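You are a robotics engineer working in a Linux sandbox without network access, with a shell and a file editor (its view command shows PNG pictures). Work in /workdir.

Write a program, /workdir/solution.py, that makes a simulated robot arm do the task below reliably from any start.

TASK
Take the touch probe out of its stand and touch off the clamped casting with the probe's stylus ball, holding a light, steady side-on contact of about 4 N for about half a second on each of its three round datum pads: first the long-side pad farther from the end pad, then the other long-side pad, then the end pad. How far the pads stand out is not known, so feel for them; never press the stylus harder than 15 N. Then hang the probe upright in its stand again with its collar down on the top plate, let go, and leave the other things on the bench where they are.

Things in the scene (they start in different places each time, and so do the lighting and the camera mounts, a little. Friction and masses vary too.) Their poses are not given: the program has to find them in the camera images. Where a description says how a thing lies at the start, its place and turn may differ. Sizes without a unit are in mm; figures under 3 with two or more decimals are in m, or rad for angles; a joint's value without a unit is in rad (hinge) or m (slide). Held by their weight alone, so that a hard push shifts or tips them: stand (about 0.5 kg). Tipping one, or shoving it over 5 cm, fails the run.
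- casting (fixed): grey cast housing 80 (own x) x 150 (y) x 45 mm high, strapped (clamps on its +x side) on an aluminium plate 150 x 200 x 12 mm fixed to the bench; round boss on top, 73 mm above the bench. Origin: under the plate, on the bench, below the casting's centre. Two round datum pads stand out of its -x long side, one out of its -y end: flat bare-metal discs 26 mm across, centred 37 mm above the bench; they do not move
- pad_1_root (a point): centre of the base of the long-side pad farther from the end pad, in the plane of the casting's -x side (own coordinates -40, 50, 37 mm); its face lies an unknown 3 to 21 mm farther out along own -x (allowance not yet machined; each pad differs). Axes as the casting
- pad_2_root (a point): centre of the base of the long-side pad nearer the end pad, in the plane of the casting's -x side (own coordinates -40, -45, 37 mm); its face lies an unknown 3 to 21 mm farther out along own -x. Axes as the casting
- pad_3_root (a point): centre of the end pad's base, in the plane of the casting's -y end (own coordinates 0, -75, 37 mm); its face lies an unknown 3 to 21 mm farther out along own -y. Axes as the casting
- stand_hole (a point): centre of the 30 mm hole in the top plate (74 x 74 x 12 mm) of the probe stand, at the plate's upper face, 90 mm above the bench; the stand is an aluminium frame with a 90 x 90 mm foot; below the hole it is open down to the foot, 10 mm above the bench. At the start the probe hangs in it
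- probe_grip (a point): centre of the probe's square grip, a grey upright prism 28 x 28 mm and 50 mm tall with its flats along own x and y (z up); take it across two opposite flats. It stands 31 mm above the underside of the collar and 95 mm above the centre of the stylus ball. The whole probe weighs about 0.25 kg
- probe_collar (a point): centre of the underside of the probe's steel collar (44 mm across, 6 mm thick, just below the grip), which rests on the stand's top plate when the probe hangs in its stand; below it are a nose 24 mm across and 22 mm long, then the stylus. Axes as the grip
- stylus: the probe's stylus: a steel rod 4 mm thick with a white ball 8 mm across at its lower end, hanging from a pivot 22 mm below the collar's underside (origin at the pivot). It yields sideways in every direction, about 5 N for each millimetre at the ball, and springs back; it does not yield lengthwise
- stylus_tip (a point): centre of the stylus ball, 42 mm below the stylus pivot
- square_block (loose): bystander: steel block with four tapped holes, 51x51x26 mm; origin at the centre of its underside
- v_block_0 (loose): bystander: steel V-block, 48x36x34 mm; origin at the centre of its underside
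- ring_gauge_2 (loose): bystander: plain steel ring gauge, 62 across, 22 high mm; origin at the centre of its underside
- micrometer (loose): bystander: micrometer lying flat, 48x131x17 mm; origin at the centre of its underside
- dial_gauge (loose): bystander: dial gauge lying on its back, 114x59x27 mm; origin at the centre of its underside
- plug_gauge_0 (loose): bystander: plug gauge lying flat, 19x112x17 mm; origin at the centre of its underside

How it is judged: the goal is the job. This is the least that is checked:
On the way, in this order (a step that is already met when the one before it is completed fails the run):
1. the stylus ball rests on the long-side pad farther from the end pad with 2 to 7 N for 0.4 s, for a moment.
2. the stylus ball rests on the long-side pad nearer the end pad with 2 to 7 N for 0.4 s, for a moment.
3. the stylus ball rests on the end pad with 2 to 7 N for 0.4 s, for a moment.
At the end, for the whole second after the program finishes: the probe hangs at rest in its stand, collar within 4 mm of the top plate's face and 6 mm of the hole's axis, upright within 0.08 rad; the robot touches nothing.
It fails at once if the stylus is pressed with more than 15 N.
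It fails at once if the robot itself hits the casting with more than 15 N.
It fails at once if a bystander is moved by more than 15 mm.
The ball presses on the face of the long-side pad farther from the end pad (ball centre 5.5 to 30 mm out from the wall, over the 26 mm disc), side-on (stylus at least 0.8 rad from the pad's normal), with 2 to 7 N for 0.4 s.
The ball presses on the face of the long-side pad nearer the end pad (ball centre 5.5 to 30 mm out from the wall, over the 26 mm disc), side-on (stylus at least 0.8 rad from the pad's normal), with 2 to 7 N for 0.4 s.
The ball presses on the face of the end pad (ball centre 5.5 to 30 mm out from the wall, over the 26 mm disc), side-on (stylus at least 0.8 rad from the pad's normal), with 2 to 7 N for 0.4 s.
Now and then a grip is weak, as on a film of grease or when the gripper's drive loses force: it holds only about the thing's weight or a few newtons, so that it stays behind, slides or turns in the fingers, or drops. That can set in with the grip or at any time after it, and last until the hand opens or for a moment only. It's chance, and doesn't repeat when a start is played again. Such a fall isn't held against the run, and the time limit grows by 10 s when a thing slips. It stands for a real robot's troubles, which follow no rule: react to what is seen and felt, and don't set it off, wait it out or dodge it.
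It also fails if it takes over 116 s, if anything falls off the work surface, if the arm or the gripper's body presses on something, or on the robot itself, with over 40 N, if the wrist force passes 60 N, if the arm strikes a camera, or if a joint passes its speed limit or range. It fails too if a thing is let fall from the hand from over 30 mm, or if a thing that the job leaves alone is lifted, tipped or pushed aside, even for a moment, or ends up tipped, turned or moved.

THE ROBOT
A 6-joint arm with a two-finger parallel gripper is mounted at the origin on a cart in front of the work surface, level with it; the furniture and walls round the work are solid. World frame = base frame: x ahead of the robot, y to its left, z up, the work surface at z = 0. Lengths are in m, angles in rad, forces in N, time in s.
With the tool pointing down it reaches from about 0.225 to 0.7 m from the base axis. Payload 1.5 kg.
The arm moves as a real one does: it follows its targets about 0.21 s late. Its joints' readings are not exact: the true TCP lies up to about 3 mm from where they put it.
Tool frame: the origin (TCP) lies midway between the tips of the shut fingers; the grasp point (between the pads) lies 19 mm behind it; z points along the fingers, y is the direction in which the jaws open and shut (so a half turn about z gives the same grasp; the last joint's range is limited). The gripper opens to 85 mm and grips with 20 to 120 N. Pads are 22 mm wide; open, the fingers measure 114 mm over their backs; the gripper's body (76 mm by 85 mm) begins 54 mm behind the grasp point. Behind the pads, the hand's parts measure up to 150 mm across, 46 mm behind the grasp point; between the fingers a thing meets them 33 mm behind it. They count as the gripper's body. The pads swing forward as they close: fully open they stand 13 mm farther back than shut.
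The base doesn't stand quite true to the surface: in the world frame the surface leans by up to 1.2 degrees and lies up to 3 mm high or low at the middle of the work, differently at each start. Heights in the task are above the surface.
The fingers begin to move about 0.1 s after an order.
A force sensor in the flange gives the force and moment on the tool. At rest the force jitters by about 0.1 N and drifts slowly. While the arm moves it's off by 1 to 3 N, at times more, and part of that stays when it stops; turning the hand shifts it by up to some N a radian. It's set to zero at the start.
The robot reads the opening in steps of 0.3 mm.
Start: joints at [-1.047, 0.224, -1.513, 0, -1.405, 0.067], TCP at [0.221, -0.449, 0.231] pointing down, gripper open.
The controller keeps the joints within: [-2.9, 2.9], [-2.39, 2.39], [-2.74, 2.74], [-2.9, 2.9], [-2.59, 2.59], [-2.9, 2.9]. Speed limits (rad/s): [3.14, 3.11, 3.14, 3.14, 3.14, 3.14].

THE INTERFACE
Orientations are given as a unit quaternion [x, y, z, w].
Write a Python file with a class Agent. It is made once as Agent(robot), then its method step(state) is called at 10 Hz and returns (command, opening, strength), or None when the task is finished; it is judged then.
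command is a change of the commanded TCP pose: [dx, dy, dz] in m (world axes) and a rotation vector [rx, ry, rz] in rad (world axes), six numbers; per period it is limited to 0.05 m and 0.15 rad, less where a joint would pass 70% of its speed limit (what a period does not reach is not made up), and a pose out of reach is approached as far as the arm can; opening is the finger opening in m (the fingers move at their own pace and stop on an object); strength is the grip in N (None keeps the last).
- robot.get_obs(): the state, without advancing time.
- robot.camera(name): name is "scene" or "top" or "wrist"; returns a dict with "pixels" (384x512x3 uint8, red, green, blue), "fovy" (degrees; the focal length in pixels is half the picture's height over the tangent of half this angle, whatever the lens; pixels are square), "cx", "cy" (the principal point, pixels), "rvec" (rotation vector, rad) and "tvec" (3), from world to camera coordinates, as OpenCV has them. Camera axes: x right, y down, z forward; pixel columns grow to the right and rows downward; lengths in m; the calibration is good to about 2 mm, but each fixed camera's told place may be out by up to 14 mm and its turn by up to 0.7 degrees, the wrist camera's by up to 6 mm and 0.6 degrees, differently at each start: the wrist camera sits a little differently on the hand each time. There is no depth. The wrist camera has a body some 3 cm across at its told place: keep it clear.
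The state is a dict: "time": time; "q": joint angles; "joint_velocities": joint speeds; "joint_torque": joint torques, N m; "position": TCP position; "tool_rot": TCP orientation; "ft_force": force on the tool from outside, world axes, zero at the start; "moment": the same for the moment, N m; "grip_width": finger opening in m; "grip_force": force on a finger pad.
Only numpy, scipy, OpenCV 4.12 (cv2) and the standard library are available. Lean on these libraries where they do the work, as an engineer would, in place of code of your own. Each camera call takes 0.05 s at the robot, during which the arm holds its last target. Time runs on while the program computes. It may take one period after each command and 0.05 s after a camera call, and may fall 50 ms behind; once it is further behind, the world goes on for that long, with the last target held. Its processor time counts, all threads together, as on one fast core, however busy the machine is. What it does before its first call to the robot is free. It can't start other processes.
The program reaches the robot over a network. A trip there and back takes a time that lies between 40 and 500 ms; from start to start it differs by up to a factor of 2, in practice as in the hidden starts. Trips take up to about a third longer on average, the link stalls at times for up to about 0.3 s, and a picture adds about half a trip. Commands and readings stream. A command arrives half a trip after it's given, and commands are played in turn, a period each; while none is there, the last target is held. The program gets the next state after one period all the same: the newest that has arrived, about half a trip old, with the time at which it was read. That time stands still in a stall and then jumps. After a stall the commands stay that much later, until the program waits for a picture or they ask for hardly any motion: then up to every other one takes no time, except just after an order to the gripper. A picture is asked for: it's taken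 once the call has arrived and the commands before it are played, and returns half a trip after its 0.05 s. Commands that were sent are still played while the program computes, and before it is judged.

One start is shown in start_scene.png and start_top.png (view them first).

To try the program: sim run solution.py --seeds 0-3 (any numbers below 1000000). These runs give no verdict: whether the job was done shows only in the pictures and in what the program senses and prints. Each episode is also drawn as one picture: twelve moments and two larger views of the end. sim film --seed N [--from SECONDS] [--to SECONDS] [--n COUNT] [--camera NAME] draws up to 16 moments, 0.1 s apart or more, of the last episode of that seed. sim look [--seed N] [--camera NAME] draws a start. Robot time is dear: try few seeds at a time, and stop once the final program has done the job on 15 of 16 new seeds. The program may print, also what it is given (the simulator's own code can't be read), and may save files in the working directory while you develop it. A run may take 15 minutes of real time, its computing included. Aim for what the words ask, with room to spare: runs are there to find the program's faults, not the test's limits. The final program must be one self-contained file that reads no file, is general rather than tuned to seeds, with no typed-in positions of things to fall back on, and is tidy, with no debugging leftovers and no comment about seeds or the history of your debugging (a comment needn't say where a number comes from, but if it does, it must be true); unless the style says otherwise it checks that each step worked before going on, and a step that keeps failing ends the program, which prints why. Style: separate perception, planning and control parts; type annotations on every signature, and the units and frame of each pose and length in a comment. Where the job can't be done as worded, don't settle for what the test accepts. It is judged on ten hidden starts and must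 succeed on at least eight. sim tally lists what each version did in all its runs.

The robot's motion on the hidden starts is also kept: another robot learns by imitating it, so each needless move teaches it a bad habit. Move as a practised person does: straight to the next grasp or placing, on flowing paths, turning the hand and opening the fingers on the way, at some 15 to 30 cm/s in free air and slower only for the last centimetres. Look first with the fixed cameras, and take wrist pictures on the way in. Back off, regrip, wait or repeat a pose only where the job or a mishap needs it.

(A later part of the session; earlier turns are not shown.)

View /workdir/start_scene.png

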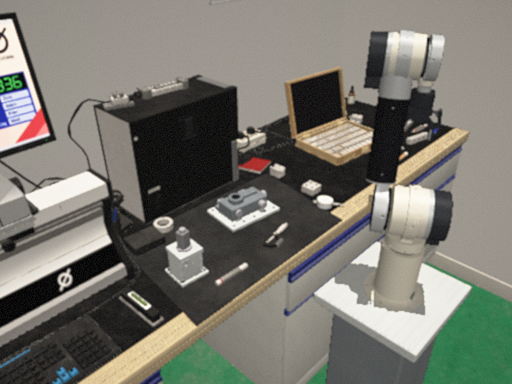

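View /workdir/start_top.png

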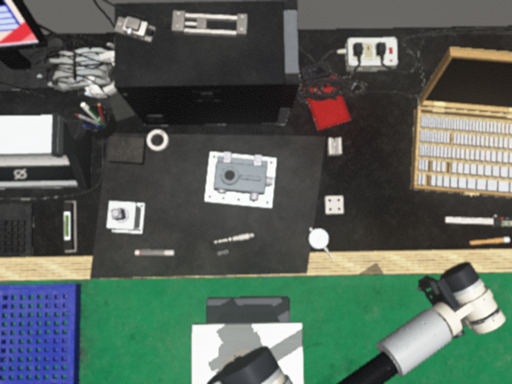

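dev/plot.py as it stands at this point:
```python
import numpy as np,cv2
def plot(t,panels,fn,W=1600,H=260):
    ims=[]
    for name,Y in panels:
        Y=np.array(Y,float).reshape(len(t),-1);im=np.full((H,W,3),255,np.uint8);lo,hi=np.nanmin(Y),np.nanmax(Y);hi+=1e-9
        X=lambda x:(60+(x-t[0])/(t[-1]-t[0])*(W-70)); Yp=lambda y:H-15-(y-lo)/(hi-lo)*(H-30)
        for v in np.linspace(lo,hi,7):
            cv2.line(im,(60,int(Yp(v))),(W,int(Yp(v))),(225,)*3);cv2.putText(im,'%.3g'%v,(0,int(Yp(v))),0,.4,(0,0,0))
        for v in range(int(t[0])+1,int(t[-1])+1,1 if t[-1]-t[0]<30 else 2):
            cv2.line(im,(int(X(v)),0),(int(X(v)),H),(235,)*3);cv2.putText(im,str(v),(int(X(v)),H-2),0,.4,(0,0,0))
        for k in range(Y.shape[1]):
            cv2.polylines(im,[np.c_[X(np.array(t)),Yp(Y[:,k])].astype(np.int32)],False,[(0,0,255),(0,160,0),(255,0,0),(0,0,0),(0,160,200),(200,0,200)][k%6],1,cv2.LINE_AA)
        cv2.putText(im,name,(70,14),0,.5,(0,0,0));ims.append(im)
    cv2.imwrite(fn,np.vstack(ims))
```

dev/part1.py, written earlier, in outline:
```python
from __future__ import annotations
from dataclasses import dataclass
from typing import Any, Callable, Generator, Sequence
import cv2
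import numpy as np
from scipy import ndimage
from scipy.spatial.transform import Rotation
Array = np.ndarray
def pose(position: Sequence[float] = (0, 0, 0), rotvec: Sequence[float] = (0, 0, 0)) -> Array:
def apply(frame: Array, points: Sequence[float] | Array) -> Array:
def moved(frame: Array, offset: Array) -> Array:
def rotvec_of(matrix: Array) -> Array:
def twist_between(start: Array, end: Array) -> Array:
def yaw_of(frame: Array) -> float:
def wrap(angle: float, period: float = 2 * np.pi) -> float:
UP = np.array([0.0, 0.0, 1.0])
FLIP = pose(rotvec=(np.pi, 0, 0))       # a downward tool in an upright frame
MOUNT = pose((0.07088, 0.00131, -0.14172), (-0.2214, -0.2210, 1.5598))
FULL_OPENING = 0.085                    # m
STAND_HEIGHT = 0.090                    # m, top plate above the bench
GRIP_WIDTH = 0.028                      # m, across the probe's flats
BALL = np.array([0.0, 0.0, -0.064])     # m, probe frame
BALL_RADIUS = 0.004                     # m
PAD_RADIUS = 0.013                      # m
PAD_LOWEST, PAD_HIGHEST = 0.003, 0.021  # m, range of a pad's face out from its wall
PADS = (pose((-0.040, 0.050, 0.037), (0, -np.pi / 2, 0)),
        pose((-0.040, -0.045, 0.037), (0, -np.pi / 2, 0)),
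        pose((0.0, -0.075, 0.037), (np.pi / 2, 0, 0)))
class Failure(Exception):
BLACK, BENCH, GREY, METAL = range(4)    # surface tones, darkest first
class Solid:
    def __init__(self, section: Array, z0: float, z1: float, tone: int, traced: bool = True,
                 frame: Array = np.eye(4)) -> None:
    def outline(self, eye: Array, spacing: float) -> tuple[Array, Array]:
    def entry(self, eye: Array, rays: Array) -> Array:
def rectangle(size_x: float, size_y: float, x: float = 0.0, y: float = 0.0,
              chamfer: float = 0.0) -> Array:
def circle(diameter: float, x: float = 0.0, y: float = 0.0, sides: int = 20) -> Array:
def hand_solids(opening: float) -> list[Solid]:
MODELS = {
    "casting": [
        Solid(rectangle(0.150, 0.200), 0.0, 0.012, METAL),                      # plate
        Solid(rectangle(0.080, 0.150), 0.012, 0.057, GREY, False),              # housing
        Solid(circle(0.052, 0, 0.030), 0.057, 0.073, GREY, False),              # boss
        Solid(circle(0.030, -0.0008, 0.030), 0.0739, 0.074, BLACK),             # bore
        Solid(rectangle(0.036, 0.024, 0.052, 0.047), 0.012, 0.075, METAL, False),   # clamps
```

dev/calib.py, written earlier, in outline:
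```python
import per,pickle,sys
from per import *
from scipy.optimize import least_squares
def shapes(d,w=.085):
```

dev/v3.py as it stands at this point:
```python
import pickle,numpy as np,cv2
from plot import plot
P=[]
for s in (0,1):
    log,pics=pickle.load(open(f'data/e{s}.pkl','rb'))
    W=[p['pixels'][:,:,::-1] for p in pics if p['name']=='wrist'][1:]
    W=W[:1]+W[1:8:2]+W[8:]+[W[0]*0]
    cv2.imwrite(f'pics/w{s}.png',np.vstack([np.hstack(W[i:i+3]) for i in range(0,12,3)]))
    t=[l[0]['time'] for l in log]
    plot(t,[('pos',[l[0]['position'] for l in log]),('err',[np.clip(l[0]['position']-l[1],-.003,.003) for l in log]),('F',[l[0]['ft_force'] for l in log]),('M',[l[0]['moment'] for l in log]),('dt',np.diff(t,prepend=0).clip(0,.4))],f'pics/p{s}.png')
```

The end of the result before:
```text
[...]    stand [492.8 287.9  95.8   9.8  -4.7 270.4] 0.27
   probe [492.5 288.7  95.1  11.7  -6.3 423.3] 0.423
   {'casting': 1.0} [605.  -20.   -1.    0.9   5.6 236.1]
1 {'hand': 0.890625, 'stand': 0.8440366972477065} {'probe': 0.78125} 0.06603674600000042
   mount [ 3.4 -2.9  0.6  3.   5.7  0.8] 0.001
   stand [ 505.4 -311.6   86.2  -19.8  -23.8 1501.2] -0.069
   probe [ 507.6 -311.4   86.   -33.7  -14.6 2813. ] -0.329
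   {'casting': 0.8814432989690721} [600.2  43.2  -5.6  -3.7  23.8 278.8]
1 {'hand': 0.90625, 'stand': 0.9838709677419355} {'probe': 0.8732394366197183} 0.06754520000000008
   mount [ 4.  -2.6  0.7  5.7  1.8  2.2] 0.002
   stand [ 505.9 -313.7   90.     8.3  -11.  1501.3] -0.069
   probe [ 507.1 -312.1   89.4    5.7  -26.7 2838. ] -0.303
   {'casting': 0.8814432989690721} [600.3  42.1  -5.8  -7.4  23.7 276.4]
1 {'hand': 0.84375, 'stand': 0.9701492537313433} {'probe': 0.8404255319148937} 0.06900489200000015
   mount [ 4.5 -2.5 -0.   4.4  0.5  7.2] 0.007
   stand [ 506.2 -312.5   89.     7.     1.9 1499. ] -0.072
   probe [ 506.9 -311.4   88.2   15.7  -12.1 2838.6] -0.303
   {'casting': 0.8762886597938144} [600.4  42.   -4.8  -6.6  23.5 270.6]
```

```bash
cd /workdir; cat > dev/part2a.py <<'E'

PERIOD=0.1
def blend(start, legs, ease=4):
    first=Rotation.from_matrix(start[:3,:3])
    knots=[np.r_[start[:3,3],0,0,0]];times=[0.]
    for goal,speed in legs:
        k=np.r_[goal[:3,3],(Rotation.from_matrix(goal[:3,:3])*first.inv()).as_rotvec()]
        d=k-knots[-1];times.append(times[-1]+max(np.linalg.norm(d[:3])/speed,np.linalg.norm(d[3:])/1.0,1e-3));knots.append(k)
    n=int(np.ceil(times[-1]/PERIOD));t=np.linspace(0,times[-1],n+1)
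    P=np.array([np.interp(t,times,c) for c in np.array(knots).T]).T
    P=np.vstack([P[:1]]*(ease-1)+[P]+[P[-1:]]*(ease-1));P=np.array([P[i:i+ease].mean(0) for i in range(1,len(P)-ease+1)])
    return [pose(p[:3],(Rotation.from_rotvec(p[3:])*first).as_rotvec()) for p in P]
def down(p,yaw): return pose(p,UP*yaw)@FLIP
class Agent:
    def __init__(s,robot):
        s.r=robot;s.g=s.run();s.op=.085;s.tag=''
    def step(s,st):
        s.st=st;c=next(s.g,None)
        return None if c is None else (c,s.op,100)
    def to(s,T):
        c=np.r_[T[:3,3]-s.target[:3,3],rotvec_of(T[:3,:3]@s.target[:3,:3].T)];s.target=T;return c
    def move(s,legs,ease=4):
        for T in blend(s.target,legs,ease): yield s.to(T)
    def wait(s,n):
        for i in range(n): yield np.zeros(6)
    def pic(s,n='wrist'): return View(s.r.camera(n))
    def run(s):
        s.target=pose(s.st['position'],Rotation.from_quat(s.st['tool_rot']).as_rotvec())
        c,st=survey(s.pic('top'));T=Tracker();T.reset('stand',st,(.02,.02,.005,.015,.015,.06));T.reset('casting',c,(.02,.02,.005,.015,.015,.06))
        yield from s.move([(down(st[:3,3]+(0,-.01,.115),-1.5),.28)])
        v=s.pic();q=T.fit(v,['stand'],{'hand':30,'stand':55},.085)
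        T.reset('probe',T['stand'],(.002,.002,.001,.01,.01,.1))
        T.choose_probe(v,['stand','probe'],[T['stand']@pose(rotvec=UP*a) for a in np.arange(0,np.pi/2,.1)],.085,3)
        print(q,T.fit(v,['stand','probe'],{'probe':3},.085))
        yaw=-1.5+wrap(yaw_of(T['probe'])+1.5,np.pi/2);G=down(T['probe'][:3,3]+UP*.017,yaw)
        s.op=.055
        yield from s.move([(moved(G,UP*.05),.15),(G,.1)]);yield from s.wait(2)
        s.op=0;s.tag='close';yield from s.wait(10);s.pic()
        H=np.linalg.inv(G)@T['probe'];C=T['casting'];cy=yaw_of(C)
        s.tag='carry'
        yield from s.move([(moved(G,UP*.1),.15),(down(apply(C,(-.06,.0,.21)),cy-2.2),.25)])
        v=s.pic();print(T.fit(v,['casting'],{'casting':55},.028));C=T['casting']
        def at(k,out): return down(apply(C@PADS[k],(0,0,out+.004))+UP*.081,cy-2.2)
        for k in range(3):
            s.tag='go'
            legs=[[(moved(at(0,.026),UP*.04),.2),(at(0,.026),.08)],[(at(0,.03),.08),(at(1,.03),.15),(at(1,.026),.05)],[(at(1,.03),.08),(down(apply(C,(-.072,-.108,.118)),cy-2.2),.15),(at(2,.026),.15)]][k]
            yield from s.move(legs);yield from s.wait(2);v=s.pic();yield from s.wait(2)
            n=-(C@PADS[k])[:3,2];F0=s.st['ft_force'];p0=s.st['position'];T0=s.target;c=0;s.tag=f'feel{k}'
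            while (F0-s.st['ft_force'])@n<2.0 and c<.03:
                c=min(c+.0004,(s.st['position']-p0)@n+.0016);yield s.to(moved(T0,n*c))
            c=(s.st['position']-p0)@n+.0005;yield s.to(moved(T0,n*c))
            s.tag=f'hold{k}';yield from s.wait(15);s.pic();print(k,26-c*1e3)
        s.tag='back'
        yield from s.move([(at(2,.03),.08),(moved(at(2,.03),UP*.09),.2),(moved(G,UP*.1),.25)]);s.pic()
        yield from s.move([(moved(G,UP*.03),.1)]);yield from s.wait(2);s.pic();s.tag='down'
        yield from s.move([(G,.02)]);yield from s.wait(6);s.op=.06;s.tag='open';yield from s.wait(8)
        yield from s.move([(moved(G,UP*.08),.15)]);s.pic()
E
cat > dev/logger.py <<'E'

import pickle as _pk, traceback as _tb, time as _tm
_Agent=Agent
class _Robot:
    def __init__(s,r): s.r=r;s.pics=[]
    def get_obs(s): return s.r.get_obs()
    def camera(s,n):
        c=s.r.camera(n);s.pics.append(dict(c,name=n,st=s.r.get_obs()));return c
class Agent:
    def __init__(s,robot):
        s.r=_Robot(robot);s.a=_Agent(s.r);s.log=[];s.n=0
    def save(s):
        key=int(abs(s.r.pics[0]['tvec'][1])*1e6);_pk.dump((s.log,s.r.pics),open(f'/workdir/data/r_{key}.pkl','wb'));return key
    def step(s,st):
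        try: out=s.a.step(st)
        except Exception:
            print(_tb.format_exc());out=None
        arm=getattr(s.a,'arm',s.a)
        g=getattr(s.a,'script',None) or s.a.g;tag=[]
        while g is not None and hasattr(g,'gi_code'): tag.append(g.gi_code.co_name);g=g.gi_yieldfrom
        s.log.append((st,arm.target.copy(),getattr(s.a,'tag','/'.join(tag)),out))
        if len(s.log)==1: print('KEY',s.save())
        if out is None or len(s.log)%10==0: s.save()
        return out
E
cat > dev/go.sh <<'E'
#!/bin/bash
# go.sh program seeds : run with logging, rename logs by seed
cd /workdir; cat $1 dev/logger.py > dev/run.py; sim run dev/run.py --seeds $2 > dev/out.txt; grep -v KEY dev/out.txt
awk '/^seed [0-9]+:/{s=$2; sub(":","",s)} /KEY/{print s,$2}' dev/out.txt | while read s k; do mv data/r_$k.pkl data/L$s.pkl; done
E
chmod +x dev/go.sh; cat dev/part1.py dev/part2a.py > dev/a.py; dev/go.sh dev/a.py 2-3
```

```text
seed 2: ran (47.09 s, 0.22 s of it while the program computed)
  peaks (forces smoothed over 0.04 s; joint_speed as a share of its limit): {'wrist_N': 11.54, 'joint_speed': 0.27}
  printed:
    {'hand': 0.9384615384615385, 'stand': 0.9396551724137931} {'probe': 0.8625}
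    {'casting': 0.8913043478260869}
    0 15.56331212682848
    1 13.812093972643915
    2 -1.152308485475622
seed 3: stopped at 55.03 s: the force at the wrist passed 60 N (55.03 s, 0.21 s of it while the program computed)
  peaks (forces smoothed over 0.04 s; joint_speed as a share of its limit): {'wrist_N': 61.57, 'joint_speed': 0.27}
  printed:
    {'hand': 0.875, 'stand': 0.9035087719298246} {'probe': 0.9743589743589743}
    {'casting': 0.9161676646706587}
    0 -3.432103077431975
    1 -3.4674000107156147
    2 -3.333887168804086
seed 2 drawn, picture: /workdir/pics/film_12_2.png
seed 3 drawn, picture: /workdir/pics/film_12_3.png
2 run
```

```bash
cd /workdir; cat > dev/show.py <<'E'
import pickle,sys,numpy as np,cv2
from plot import plot
s=sys.argv[1];log,pics=pickle.load(open(f'data/L{s}.pkl','rb'))
W=[]
for p in pics:
    im=p['pixels'][:,:,::-1].copy();cv2.putText(im,'%d t=%.1f'%(len(W),p['st']['time']),(4,16),0,.6,(0,255,255),2);W.append(im)
W=W[1:]
W+=[W[0]*0]*(-len(W)%4);cv2.imwrite(f'pics/w{s}.png',np.vstack([np.hstack(W[i:i+4]) for i in range(0,len(W),4)]))
if len(sys.argv)>2: log=[l for l in log if float(sys.argv[2])<l[0]['time']<float(sys.argv[3])]
t=[l[0]['time'] for l in log];g=lambda k:np.array([l[0][k] for l in log])
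plot(t,[('pos',g('position')-g('position').mean(0)*[1,1,0]),('err',[np.clip(l[0]['position']-l[1][:3,3],-.003,.003) for l in log]),('F',g('ft_force').clip(-15,15)),('M',g('moment').clip(-2,2)),('grip',np.c_[g('grip_width')*1e3,g('grip_force')])],f'pics/p{s}.png')
E
python3 dev/show.py 2; python3 dev/show.py 3
```

View /workdir/pics/w2.png

View /workdir/pics/p2.png

View /workdir/pics/w3.png

View /workdir/pics/p3.png

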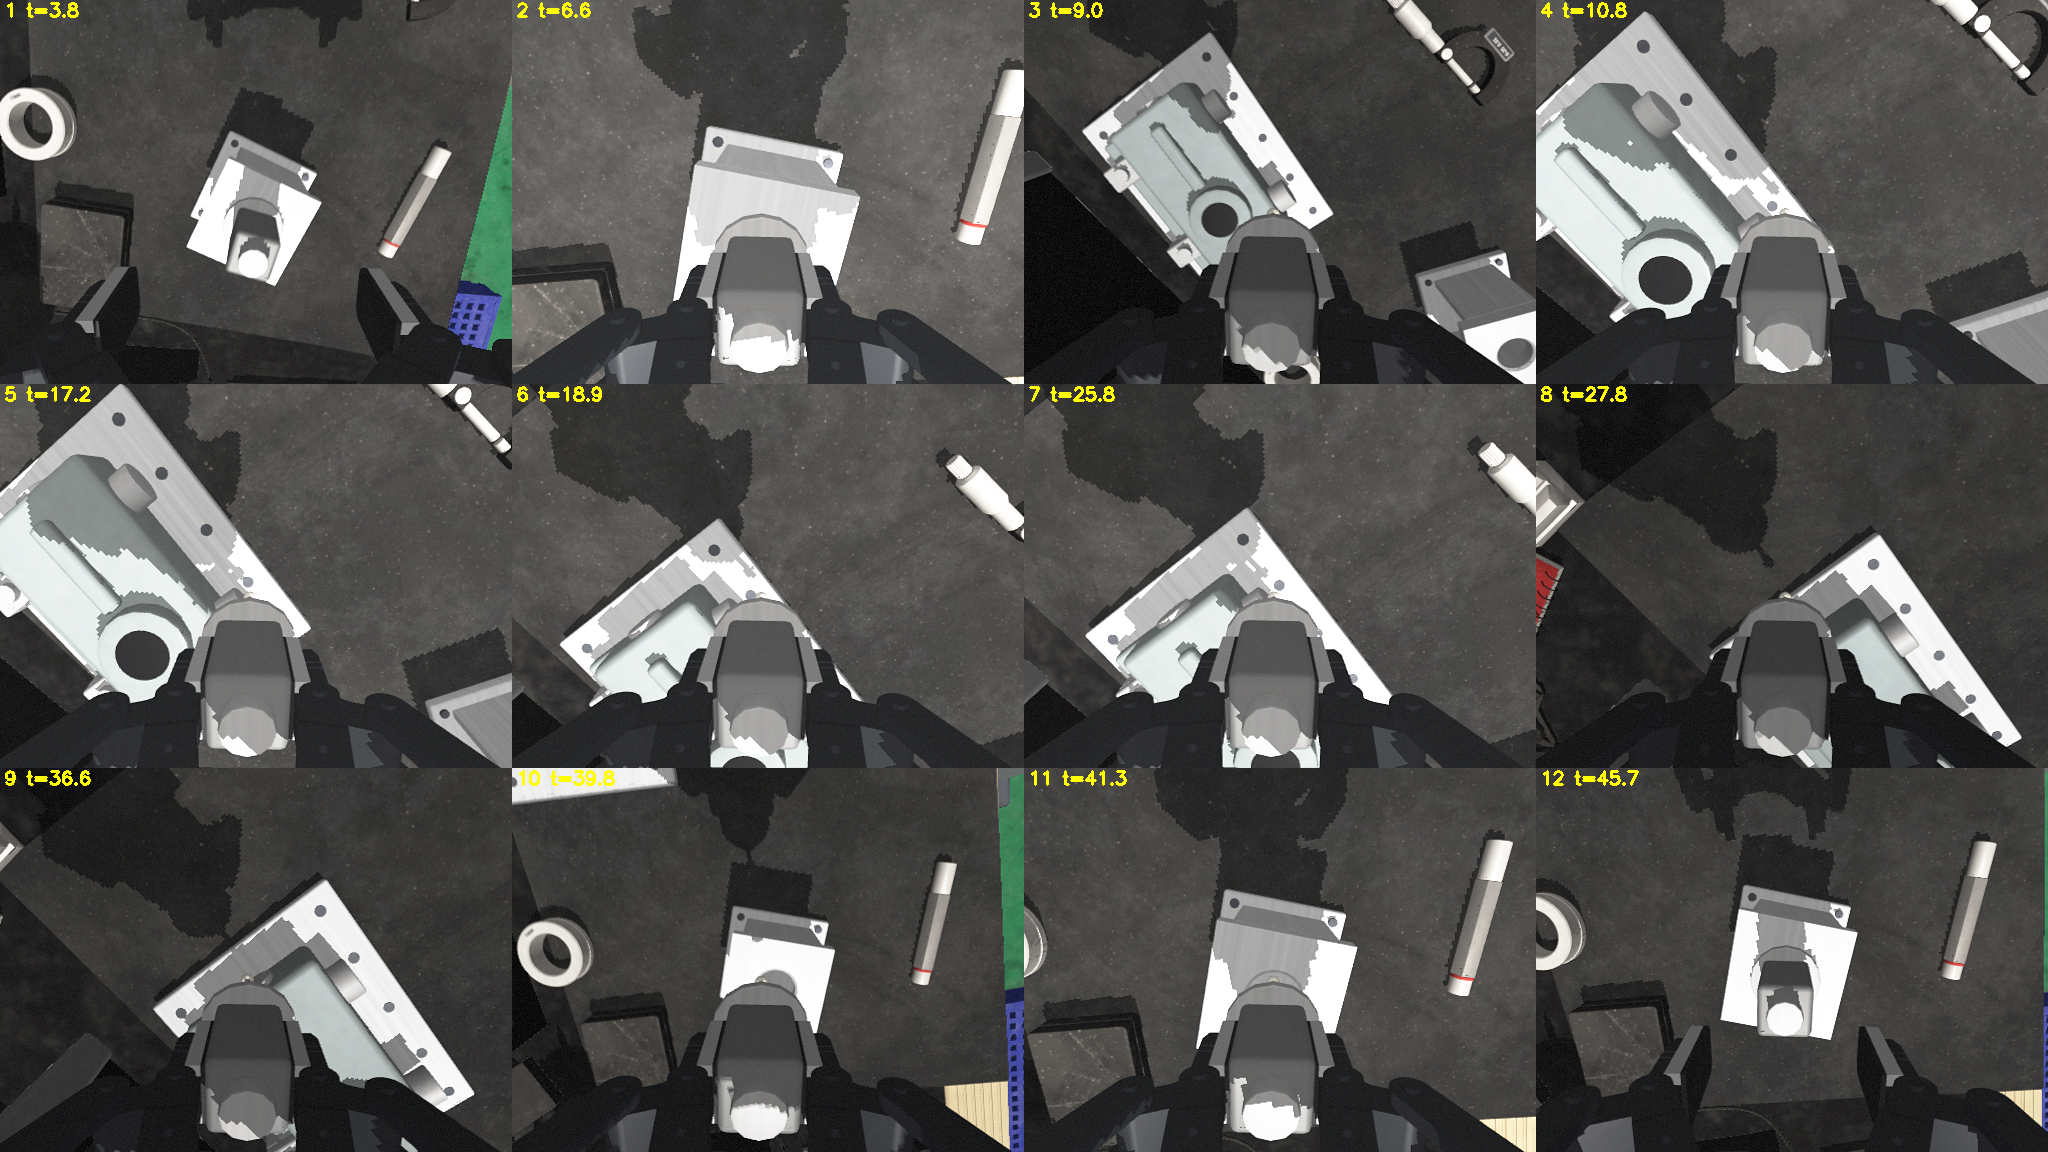

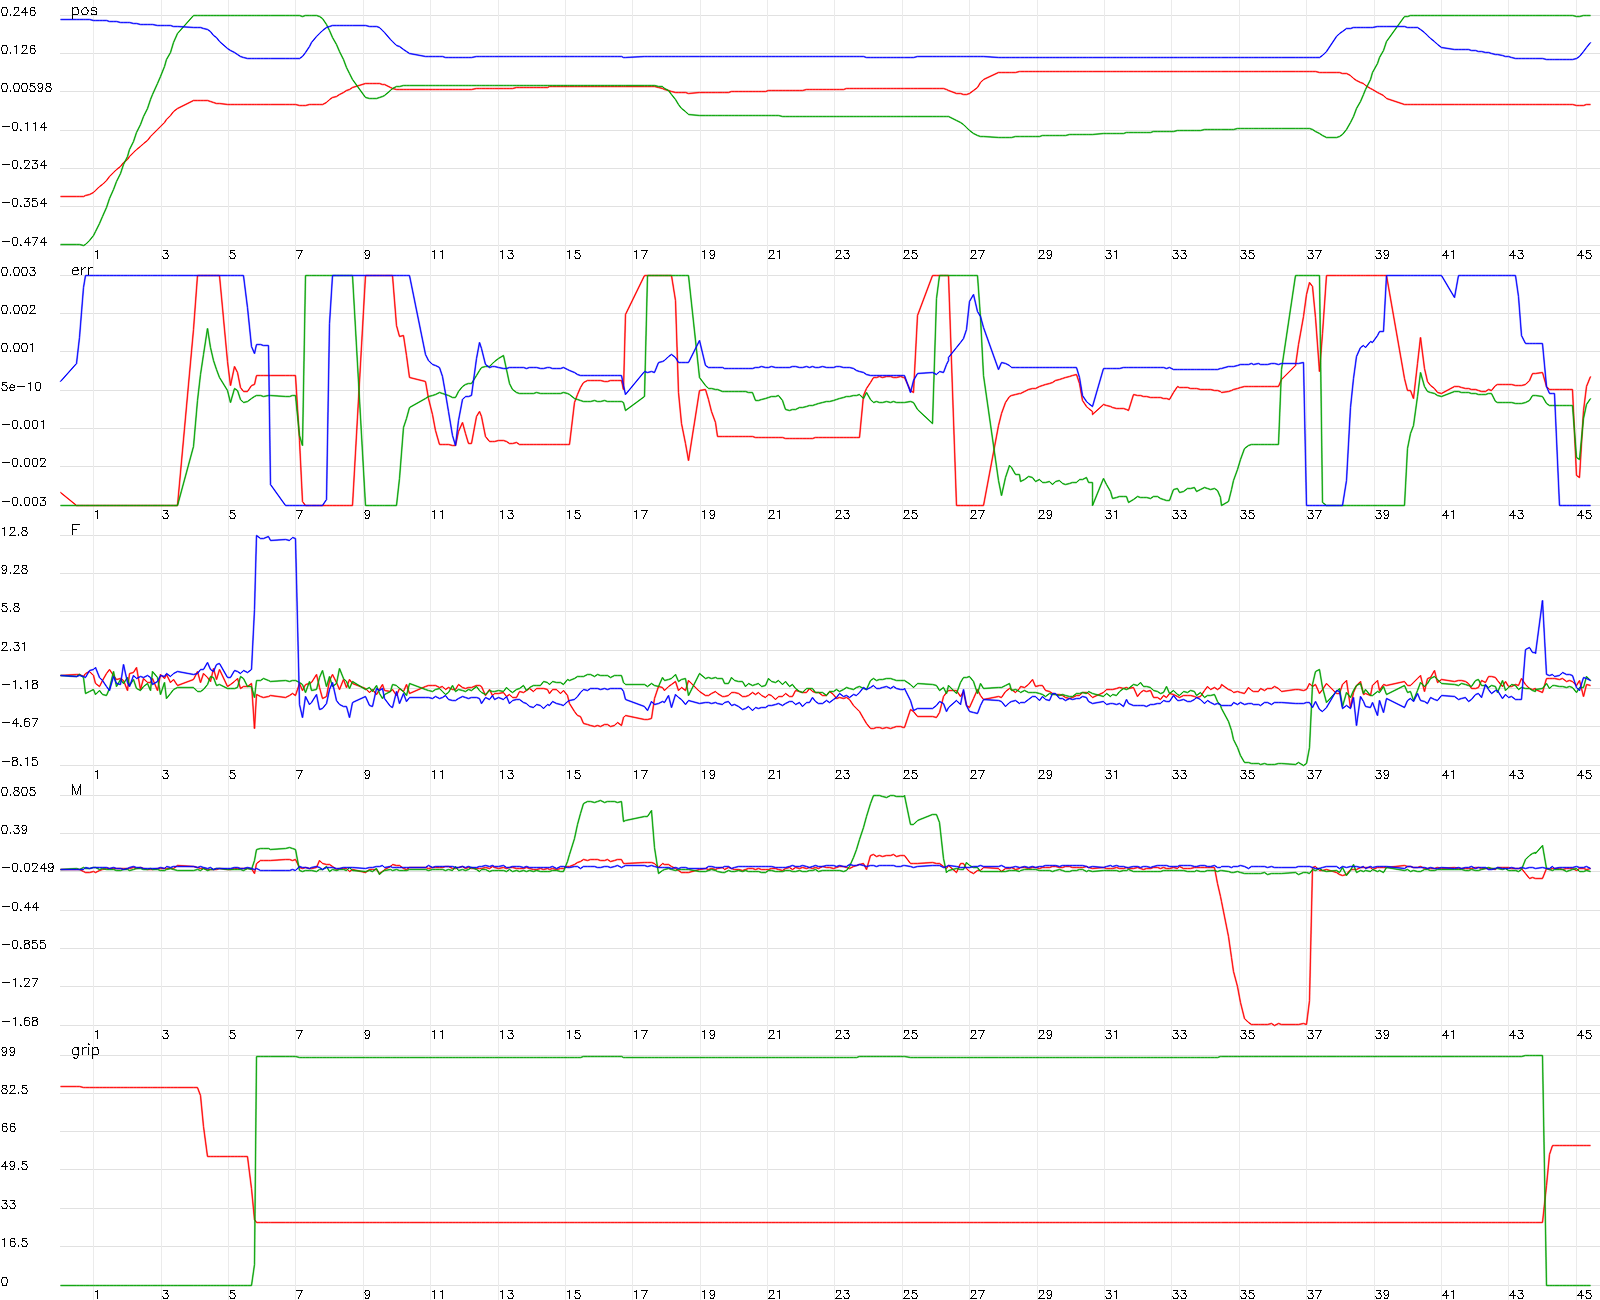

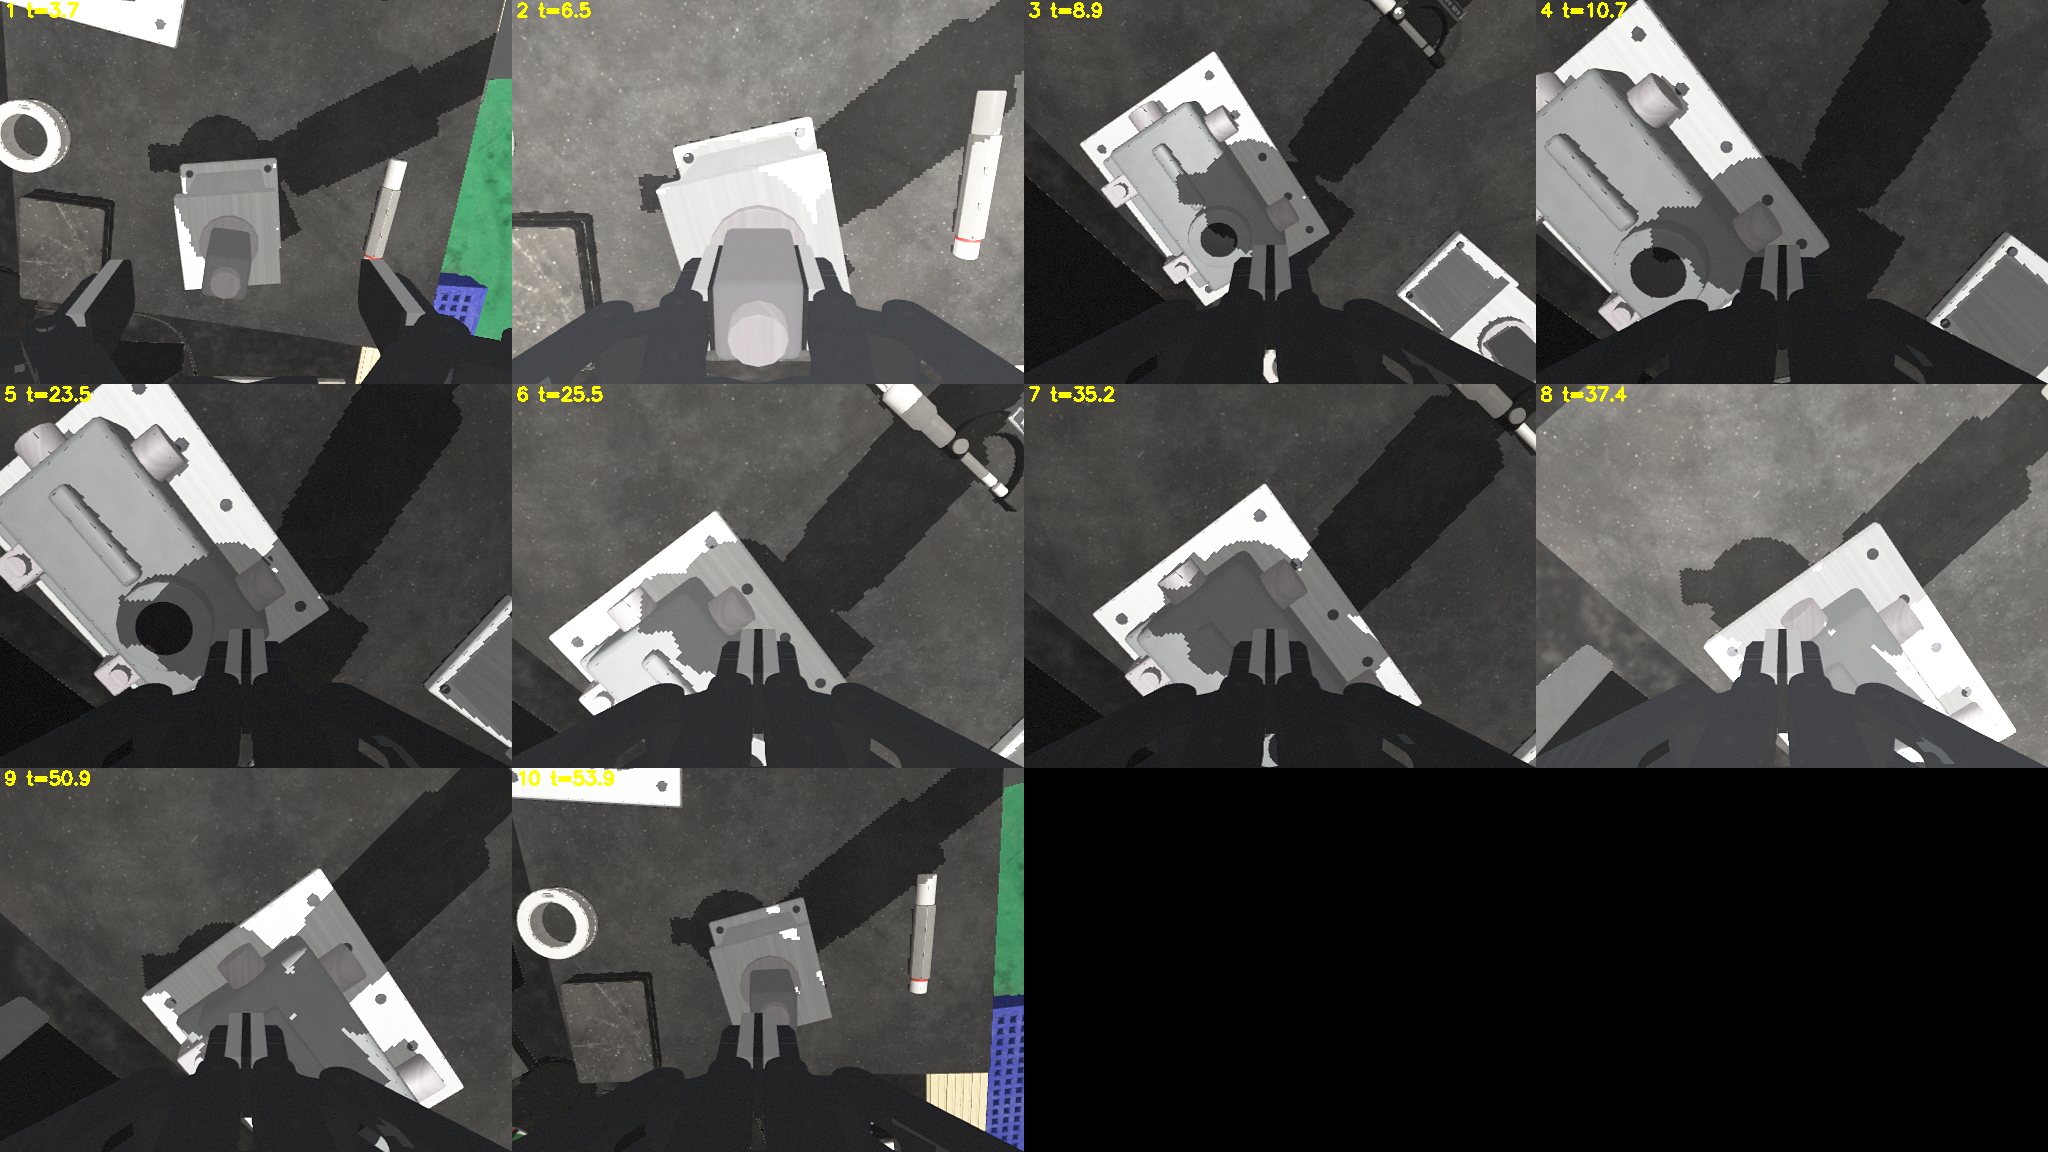

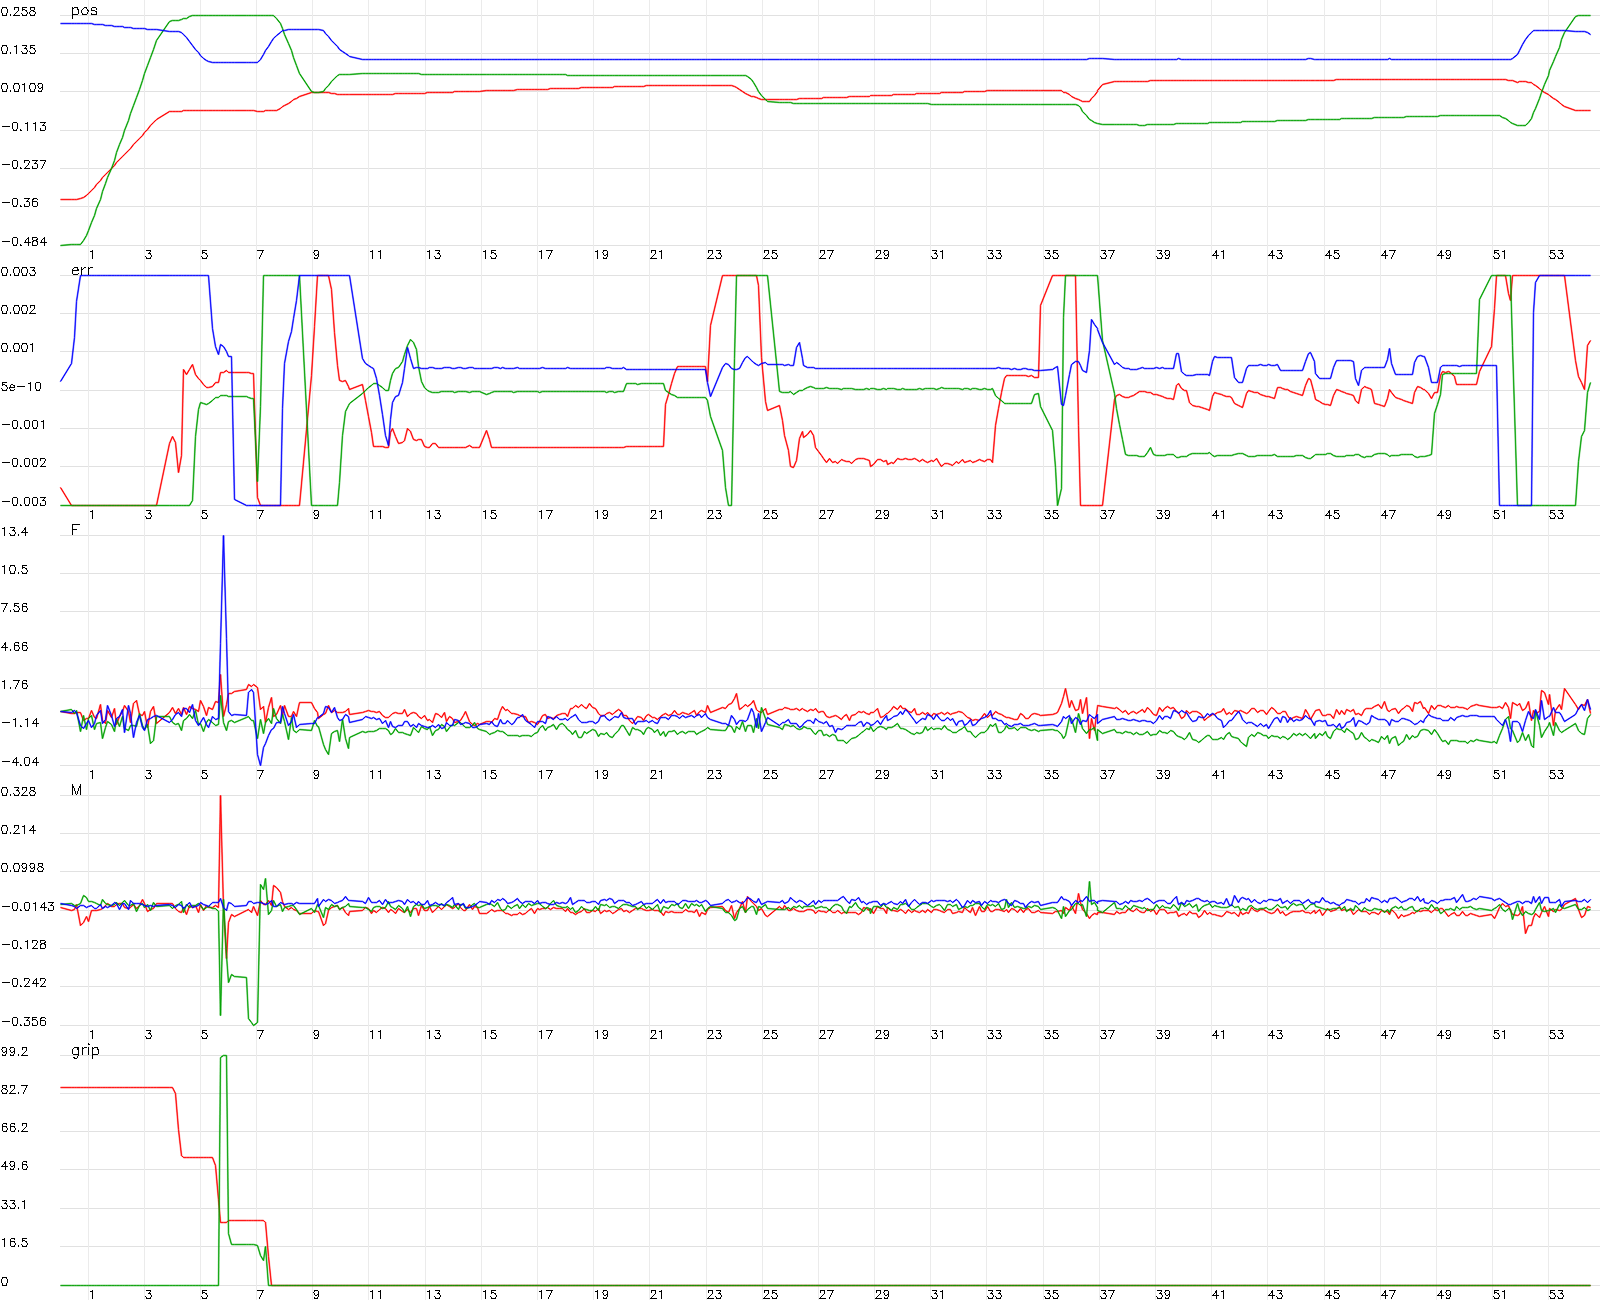

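```bash
cd /workdir; cat > dev/t2.py <<'E'
import pickle,numpy as np
np.set_printoptions(suppress=True,precision=2,linewidth=200)
log,pics=pickle.load(open('data/L2.pkl','rb'))
for k in(0,1,2):
    I=[i for i,l in enumerate(log) if l[2]==f'feel{k}'];n=log[I[-1]][1][:3,3]-log[I[0]][1][:3,3];n/=np.linalg.norm(n);p0=log[I[0]][1][:3,3]
    M0=np.mean([log[i][0]['moment'] for i in I[5:20]],0);F0=np.mean([log[i][0]['ft_force'] for i in I[5:20]],0)
    print(k)
    for i in (list(range(I[0]-6,I[0]+18)) if k==0 else [])+list(range(I[-1]-7,I[-1]+16)):
        s=log[i][0];print('%.2f cmd %.2f pos %.2f'%(s['time'],(log[i][1][:3,3]-p0)@n*1e3,(s['position']-p0)@n*1e3),'F %.2f'%-((s['ft_force']-F0)@n),'M %.3f'%(np.cross([0,0,1],n)@(s['moment']-M0)),'z %.2f'%(s['position'][2]*1e3),'%.2f'%s['grip_force'])
log,pics=pickle.load(open('data/L3.pkl','rb'))
for s,T,tag,o in log:
    if 5.2<s['time']<7.7:print('%.2f'%s['time'],tag,round(s['position'][2]*1e3,1),round(s['grip_width']*1e3,1),round(s['grip_force'],1),s['ft_force'])
from part1 import *
from calib import draw
ims=[]
for sd,ii in((2,(2,3,11)),(3,(2,))):
  log,pics=pickle.load(open(f'data/L{sd}.pkl','rb'))
  for i in ii: ims.append(cv2.resize(pics[i]['pixels'][184:,170:330,::-1],None,fx=3,fy=3,interpolation=cv2.INTER_CUBIC))
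cv2.imwrite('pics/a.png',np.hstack(ims))
E
python3 dev/t2.py
```

View /workdir/pics/a.png

```text
0
10.00 cmd -0.42 pos 1.29 F 0.67 M 0.004 z 150.98 97.89
10.07 cmd -0.40 pos 0.87 F 0.01 M -0.004 z 146.63 97.90
10.20 cmd -0.40 pos 0.86 F 0.26 M -0.007 z 138.72 97.90
10.29 cmd -0.40 pos 0.39 F -0.38 M -0.009 z 130.90 97.90
10.38 cmd -0.40 pos -0.13 F 0.54 M 0.005 z 124.15 97.90
10.84 cmd -0.40 pos -0.16 F -0.15 M 0.003 z 115.35 97.90
10.95 cmd 0.00 pos -0.21 F -0.31 M -0.009 z 115.19 97.90
11.06 cmd 0.40 pos -0.24 F -0.31 M -0.002 z 115.10 97.90
11.16 cmd 0.80 pos -0.26 F -0.28 M 0.009 z 115.06 97.90
11.25 cmd 1.13 pos -0.28 F -0.12 M 0.002 z 115.01 97.90
11.34 cmd 1.07 pos -0.34 F -0.22 M 0.008 z 114.79 97.90
11.44 cmd 0.96 pos -0.44 F 0.08 M -0.011 z 114.32 97.90
11.53 cmd 0.85 pos -0.56 F -0.09 M 0.004 z 113.85 97.90
11.64 cmd 0.69 pos -0.71 F 0.12 M -0.008 z 113.25 97.90
11.75 cmd 0.64 pos -0.76 F 0.03 M 0.033 z 112.99 97.90
11.84 cmd 1.04 pos -0.02 F -0.38 M -0.004 z 113.62 97.90
11.94 cmd 1.44 pos 0.59 F -0.13 M 0.000 z 114.16 97.90
12.04 cmd 1.84 pos 0.69 F -0.05 M -0.004 z 114.25 97.90
12.13 cmd 2.10 pos 0.70 F -0.09 M -0.001 z 114.25 97.90
12.22 cmd 2.13 pos 0.73 F -0.09 M 0.025 z 114.28 97.90
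12.36 cmd 2.53 pos 1.80 F -0.24 M -0.000 z 115.23 97.90
12.44 cmd 2.93 pos 2.31 F -0.32 M -0.014 z 115.65 97.90
12.52 cmd 3.33 pos 2.58 F -0.22 M 0.001 z 115.47 97.90
12.64 cmd 3.73 pos 2.46 F 0.62 M -0.001 z 115.05 97.90
14.54 cmd 9.32 pos 7.91 F 0.50 M -0.015 z 114.91 97.90
14.62 cmd 9.59 pos 8.18 F 0.17 M -0.011 z 114.90 97.90
14.73 cmd 9.91 pos 8.50 F 0.16 M -0.013 z 114.89 97.90
14.86 cmd 10.27 pos 8.86 F 0.49 M -0.019 z 114.89 97.90
14.94 cmd 10.54 pos 9.13 F 0.23 M -0.015 z 114.90 97.90
15.05 cmd 10.73 pos 9.32 F 0.75 M 0.089 z 114.86 97.92
15.13 cmd 10.88 pos 9.47 F 1.46 M 0.166 z 114.83 97.95
15.26 cmd 10.04 pos 9.73 F 2.14 M 0.346 z 114.78 98.11
15.36 cmd 10.04 pos 9.95 F 2.55 M 0.493 z 114.74 98.10
15.44 cmd 10.04 pos 10.11 F 2.61 M 0.618 z 114.72 98.11
15.53 cmd 10.04 pos 10.26 F 3.29 M 0.718 z 114.71 98.13
15.65 cmd 10.04 pos 10.30 F 3.43 M 0.739 z 114.70 98.14
15.76 cmd 10.04 pos 10.30 F 3.45 M 0.741 z 114.71 98.14
15.85 cmd 10.04 pos 10.30 F 3.56 M 0.737 z 114.71 98.14
15.94 cmd 10.04 pos 10.30 F 3.47 M 0.745 z 114.71 98.14
16.04 cmd 10.04 pos 10.30 F 3.58 M 0.755 z 114.71 98.14
16.15 cmd 10.04 pos 10.29 F 3.38 M 0.732 z 114.70 98.14
16.24 cmd 10.04 pos 10.29 F 3.37 M 0.743 z 114.70 98.14
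16.34 cmd 10.04 pos 10.30 F 3.53 M 0.742 z 114.71 98.14
16.45 cmd 10.04 pos 10.30 F 3.44 M 0.742 z 114.71 98.14
16.55 cmd 10.04 pos 10.29 F 3.20 M 0.738 z 114.70 98.14
16.65 cmd 10.04 pos 10.29 F 3.46 M 0.743 z 114.71 98.14
16.73 cmd 10.04 pos 10.07 F 2.65 M 0.530 z 114.44 98.09
1
23.14 cmd 11.44 pos 10.23 F 0.20 M 0.008 z 114.79 98.08
23.24 cmd 11.71 pos 10.49 F 0.27 M 0.008 z 114.78 98.08
23.34 cmd 11.96 pos 10.74 F 0.21 M 0.007 z 114.77 98.08
23.43 cmd 12.20 pos 10.98 F 0.38 M 0.055 z 114.77 98.08
23.55 cmd 12.39 pos 11.18 F 0.93 M 0.150 z 114.73 98.10
23.64 cmd 12.55 pos 11.33 F 1.24 M 0.240 z 114.68 98.12
23.73 cmd 12.71 pos 11.49 F 1.50 M 0.347 z 114.65 98.14
23.83 cmd 11.79 pos 11.67 F 2.09 M 0.485 z 114.64 98.17
23.93 cmd 11.79 pos 11.84 F 2.59 M 0.594 z 114.58 98.16
24.04 cmd 11.79 pos 12.01 F 3.09 M 0.744 z 114.56 98.14
24.13 cmd 11.79 pos 12.14 F 3.08 M 0.840 z 114.56 98.16
24.23 cmd 11.79 pos 12.15 F 3.01 M 0.828 z 114.55 98.16
24.33 cmd 11.79 pos 12.15 F 3.00 M 0.839 z 114.55 98.16
24.43 cmd 11.79 pos 12.15 F 3.10 M 0.826 z 114.55 98.16
24.54 cmd 11.79 pos 12.15 F 2.99 M 0.811 z 114.56 98.16
24.63 cmd 11.79 pos 12.15 F 3.13 M 0.833 z 114.55 98.16
24.74 cmd 11.79 pos 12.15 F 2.99 M 0.831 z 114.55 98.16
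24.83 cmd 11.79 pos 12.15 F 2.91 M 0.822 z 114.55 98.16
24.94 cmd 11.79 pos 12.15 F 2.91 M 0.826 z 114.56 98.16
25.02 cmd 11.79 pos 12.15 F 3.01 M 0.822 z 114.55 98.16
25.06 cmd 11.79 pos 12.15 F 2.96 M 0.830 z 114.55 98.16
25.23 cmd 11.79 pos 11.80 F 1.33 M 0.516 z 114.12 98.09
25.34 cmd 11.79 pos 11.75 F 1.50 M 0.513 z 114.42 98.09
2
33.97 cmd 24.00 pos 21.46 F 0.40 M 0.001 z 114.07 98.11
34.06 cmd 24.40 pos 21.83 F 0.18 M -0.003 z 114.08 98.11
34.15 cmd 24.80 pos 22.21 F 0.15 M 0.000 z 114.08 98.11
34.26 cmd 25.20 pos 22.64 F 0.10 M 0.000 z 114.07 98.11
34.36 cmd 25.60 pos 22.98 F 0.70 M 0.173 z 114.08 98.12
34.44 cmd 26.00 pos 23.20 F 1.03 M 0.313 z 114.10 98.13
34.47 cmd 26.40 pos 23.27 F 1.28 M 0.365 z 114.10 98.14
34.67 cmd 26.75 pos 23.85 F 2.51 M 0.743 z 114.14 98.19
34.77 cmd 26.75 pos 24.17 F 3.35 M 0.965 z 114.15 98.22
34.83 cmd 26.75 pos 24.39 F 4.15 M 1.122 z 114.15 98.24
34.95 cmd 26.75 pos 24.70 F 4.93 M 1.286 z 114.17 98.26
35.04 cmd 26.75 pos 24.95 F 5.61 M 1.457 z 114.20 98.27
35.16 cmd 26.75 pos 25.23 F 6.24 M 1.629 z 114.21 98.28
35.26 cmd 26.75 pos 25.32 F 6.22 M 1.673 z 114.21 98.28
35.37 cmd 26.75 pos 25.36 F 6.35 M 1.692 z 114.22 98.28
35.43 cmd 26.75 pos 25.36 F 6.35 M 1.689 z 114.21 98.28
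35.57 cmd 26.75 pos 25.36 F 6.34 M 1.685 z 114.22 98.28
35.62 cmd 26.75 pos 25.36 F 6.38 M 1.690 z 114.22 98.28
35.75 cmd 26.75 pos 25.36 F 6.35 M 1.685 z 114.21 98.28
35.85 cmd 26.75 pos 25.36 F 6.41 M 1.686 z 114.21 98.28
35.95 cmd 26.75 pos 25.36 F 6.40 M 1.682 z 114.22 98.28
36.03 cmd 26.75 pos 25.36 F 6.35 M 1.695 z 114.22 98.28
36.15 cmd 26.75 pos 25.36 F 6.32 M 1.681 z 114.21 98.28
5.21 close 112.3 55.2 0.0 [-0.32 -0.81 -0.99]
5.28 close 109.1 55.2 0.0 [ 0.32 -0.61 -1.19]
5.42 close 106.1 55.2 0.0 [ 0.14 -0.85 -0.34]
5.53 close 105.6 51.4 0.0 [ 0.75 -1.01 -0.59]
5.62 close 105.4 36.8 0.0 [ 0.72 -1.   -0.53]
5.70 close 105.7 27.1 98.0 [2.84 1.26 5.16]
5.82 close 105.6 27.1 98.9 [-0.36 -0.84 13.36]
5.92 close 105.5 27.1 99.2 [ 0.51 -1.42  5.53]
6.00 close 105.4 27.8 22.1 [ 1.4  -0.75 -0.03]
6.12 close 105.4 27.8 17.4 [ 1.39 -0.7  -0.29]
6.21 carry 105.4 27.8 17.4 [ 1.51 -0.82 -0.2 ]
6.63 carry 105.4 27.8 17.4 [ 1.69 -0.41 -0.25]
6.72 carry 105.2 27.8 17.3 [ 2.06 -0.4   1.48]
6.82 carry 105.1 27.8 17.3 [ 1.92 -0.67  1.65]
6.89 carry 105.1 27.8 17.3 [ 2.02 -0.69  1.46]
7.04 carry 106.1 27.8 16.9 [ 1.86 -2.05 -3.25]
7.14 carry 115.8 27.8 12.8 [ 0.18 -0.56 -4.04]
7.23 carry 130.1 27.8 10.4 [ 0.39 -1.67 -2.72]
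7.32 carry 143.2 27.1 16.8 [-0.79 -0.83 -2.42]
7.42 carry 157.0 12.5 0.0 [ 0.33 -0.5  -1.82]
7.53 carry 171.7 0.0 0.0 [ 1.1  -0.92 -1.33]
7.62 carry 183.4 0.0 0.0 [-0.33  0.23 -1.27]
```

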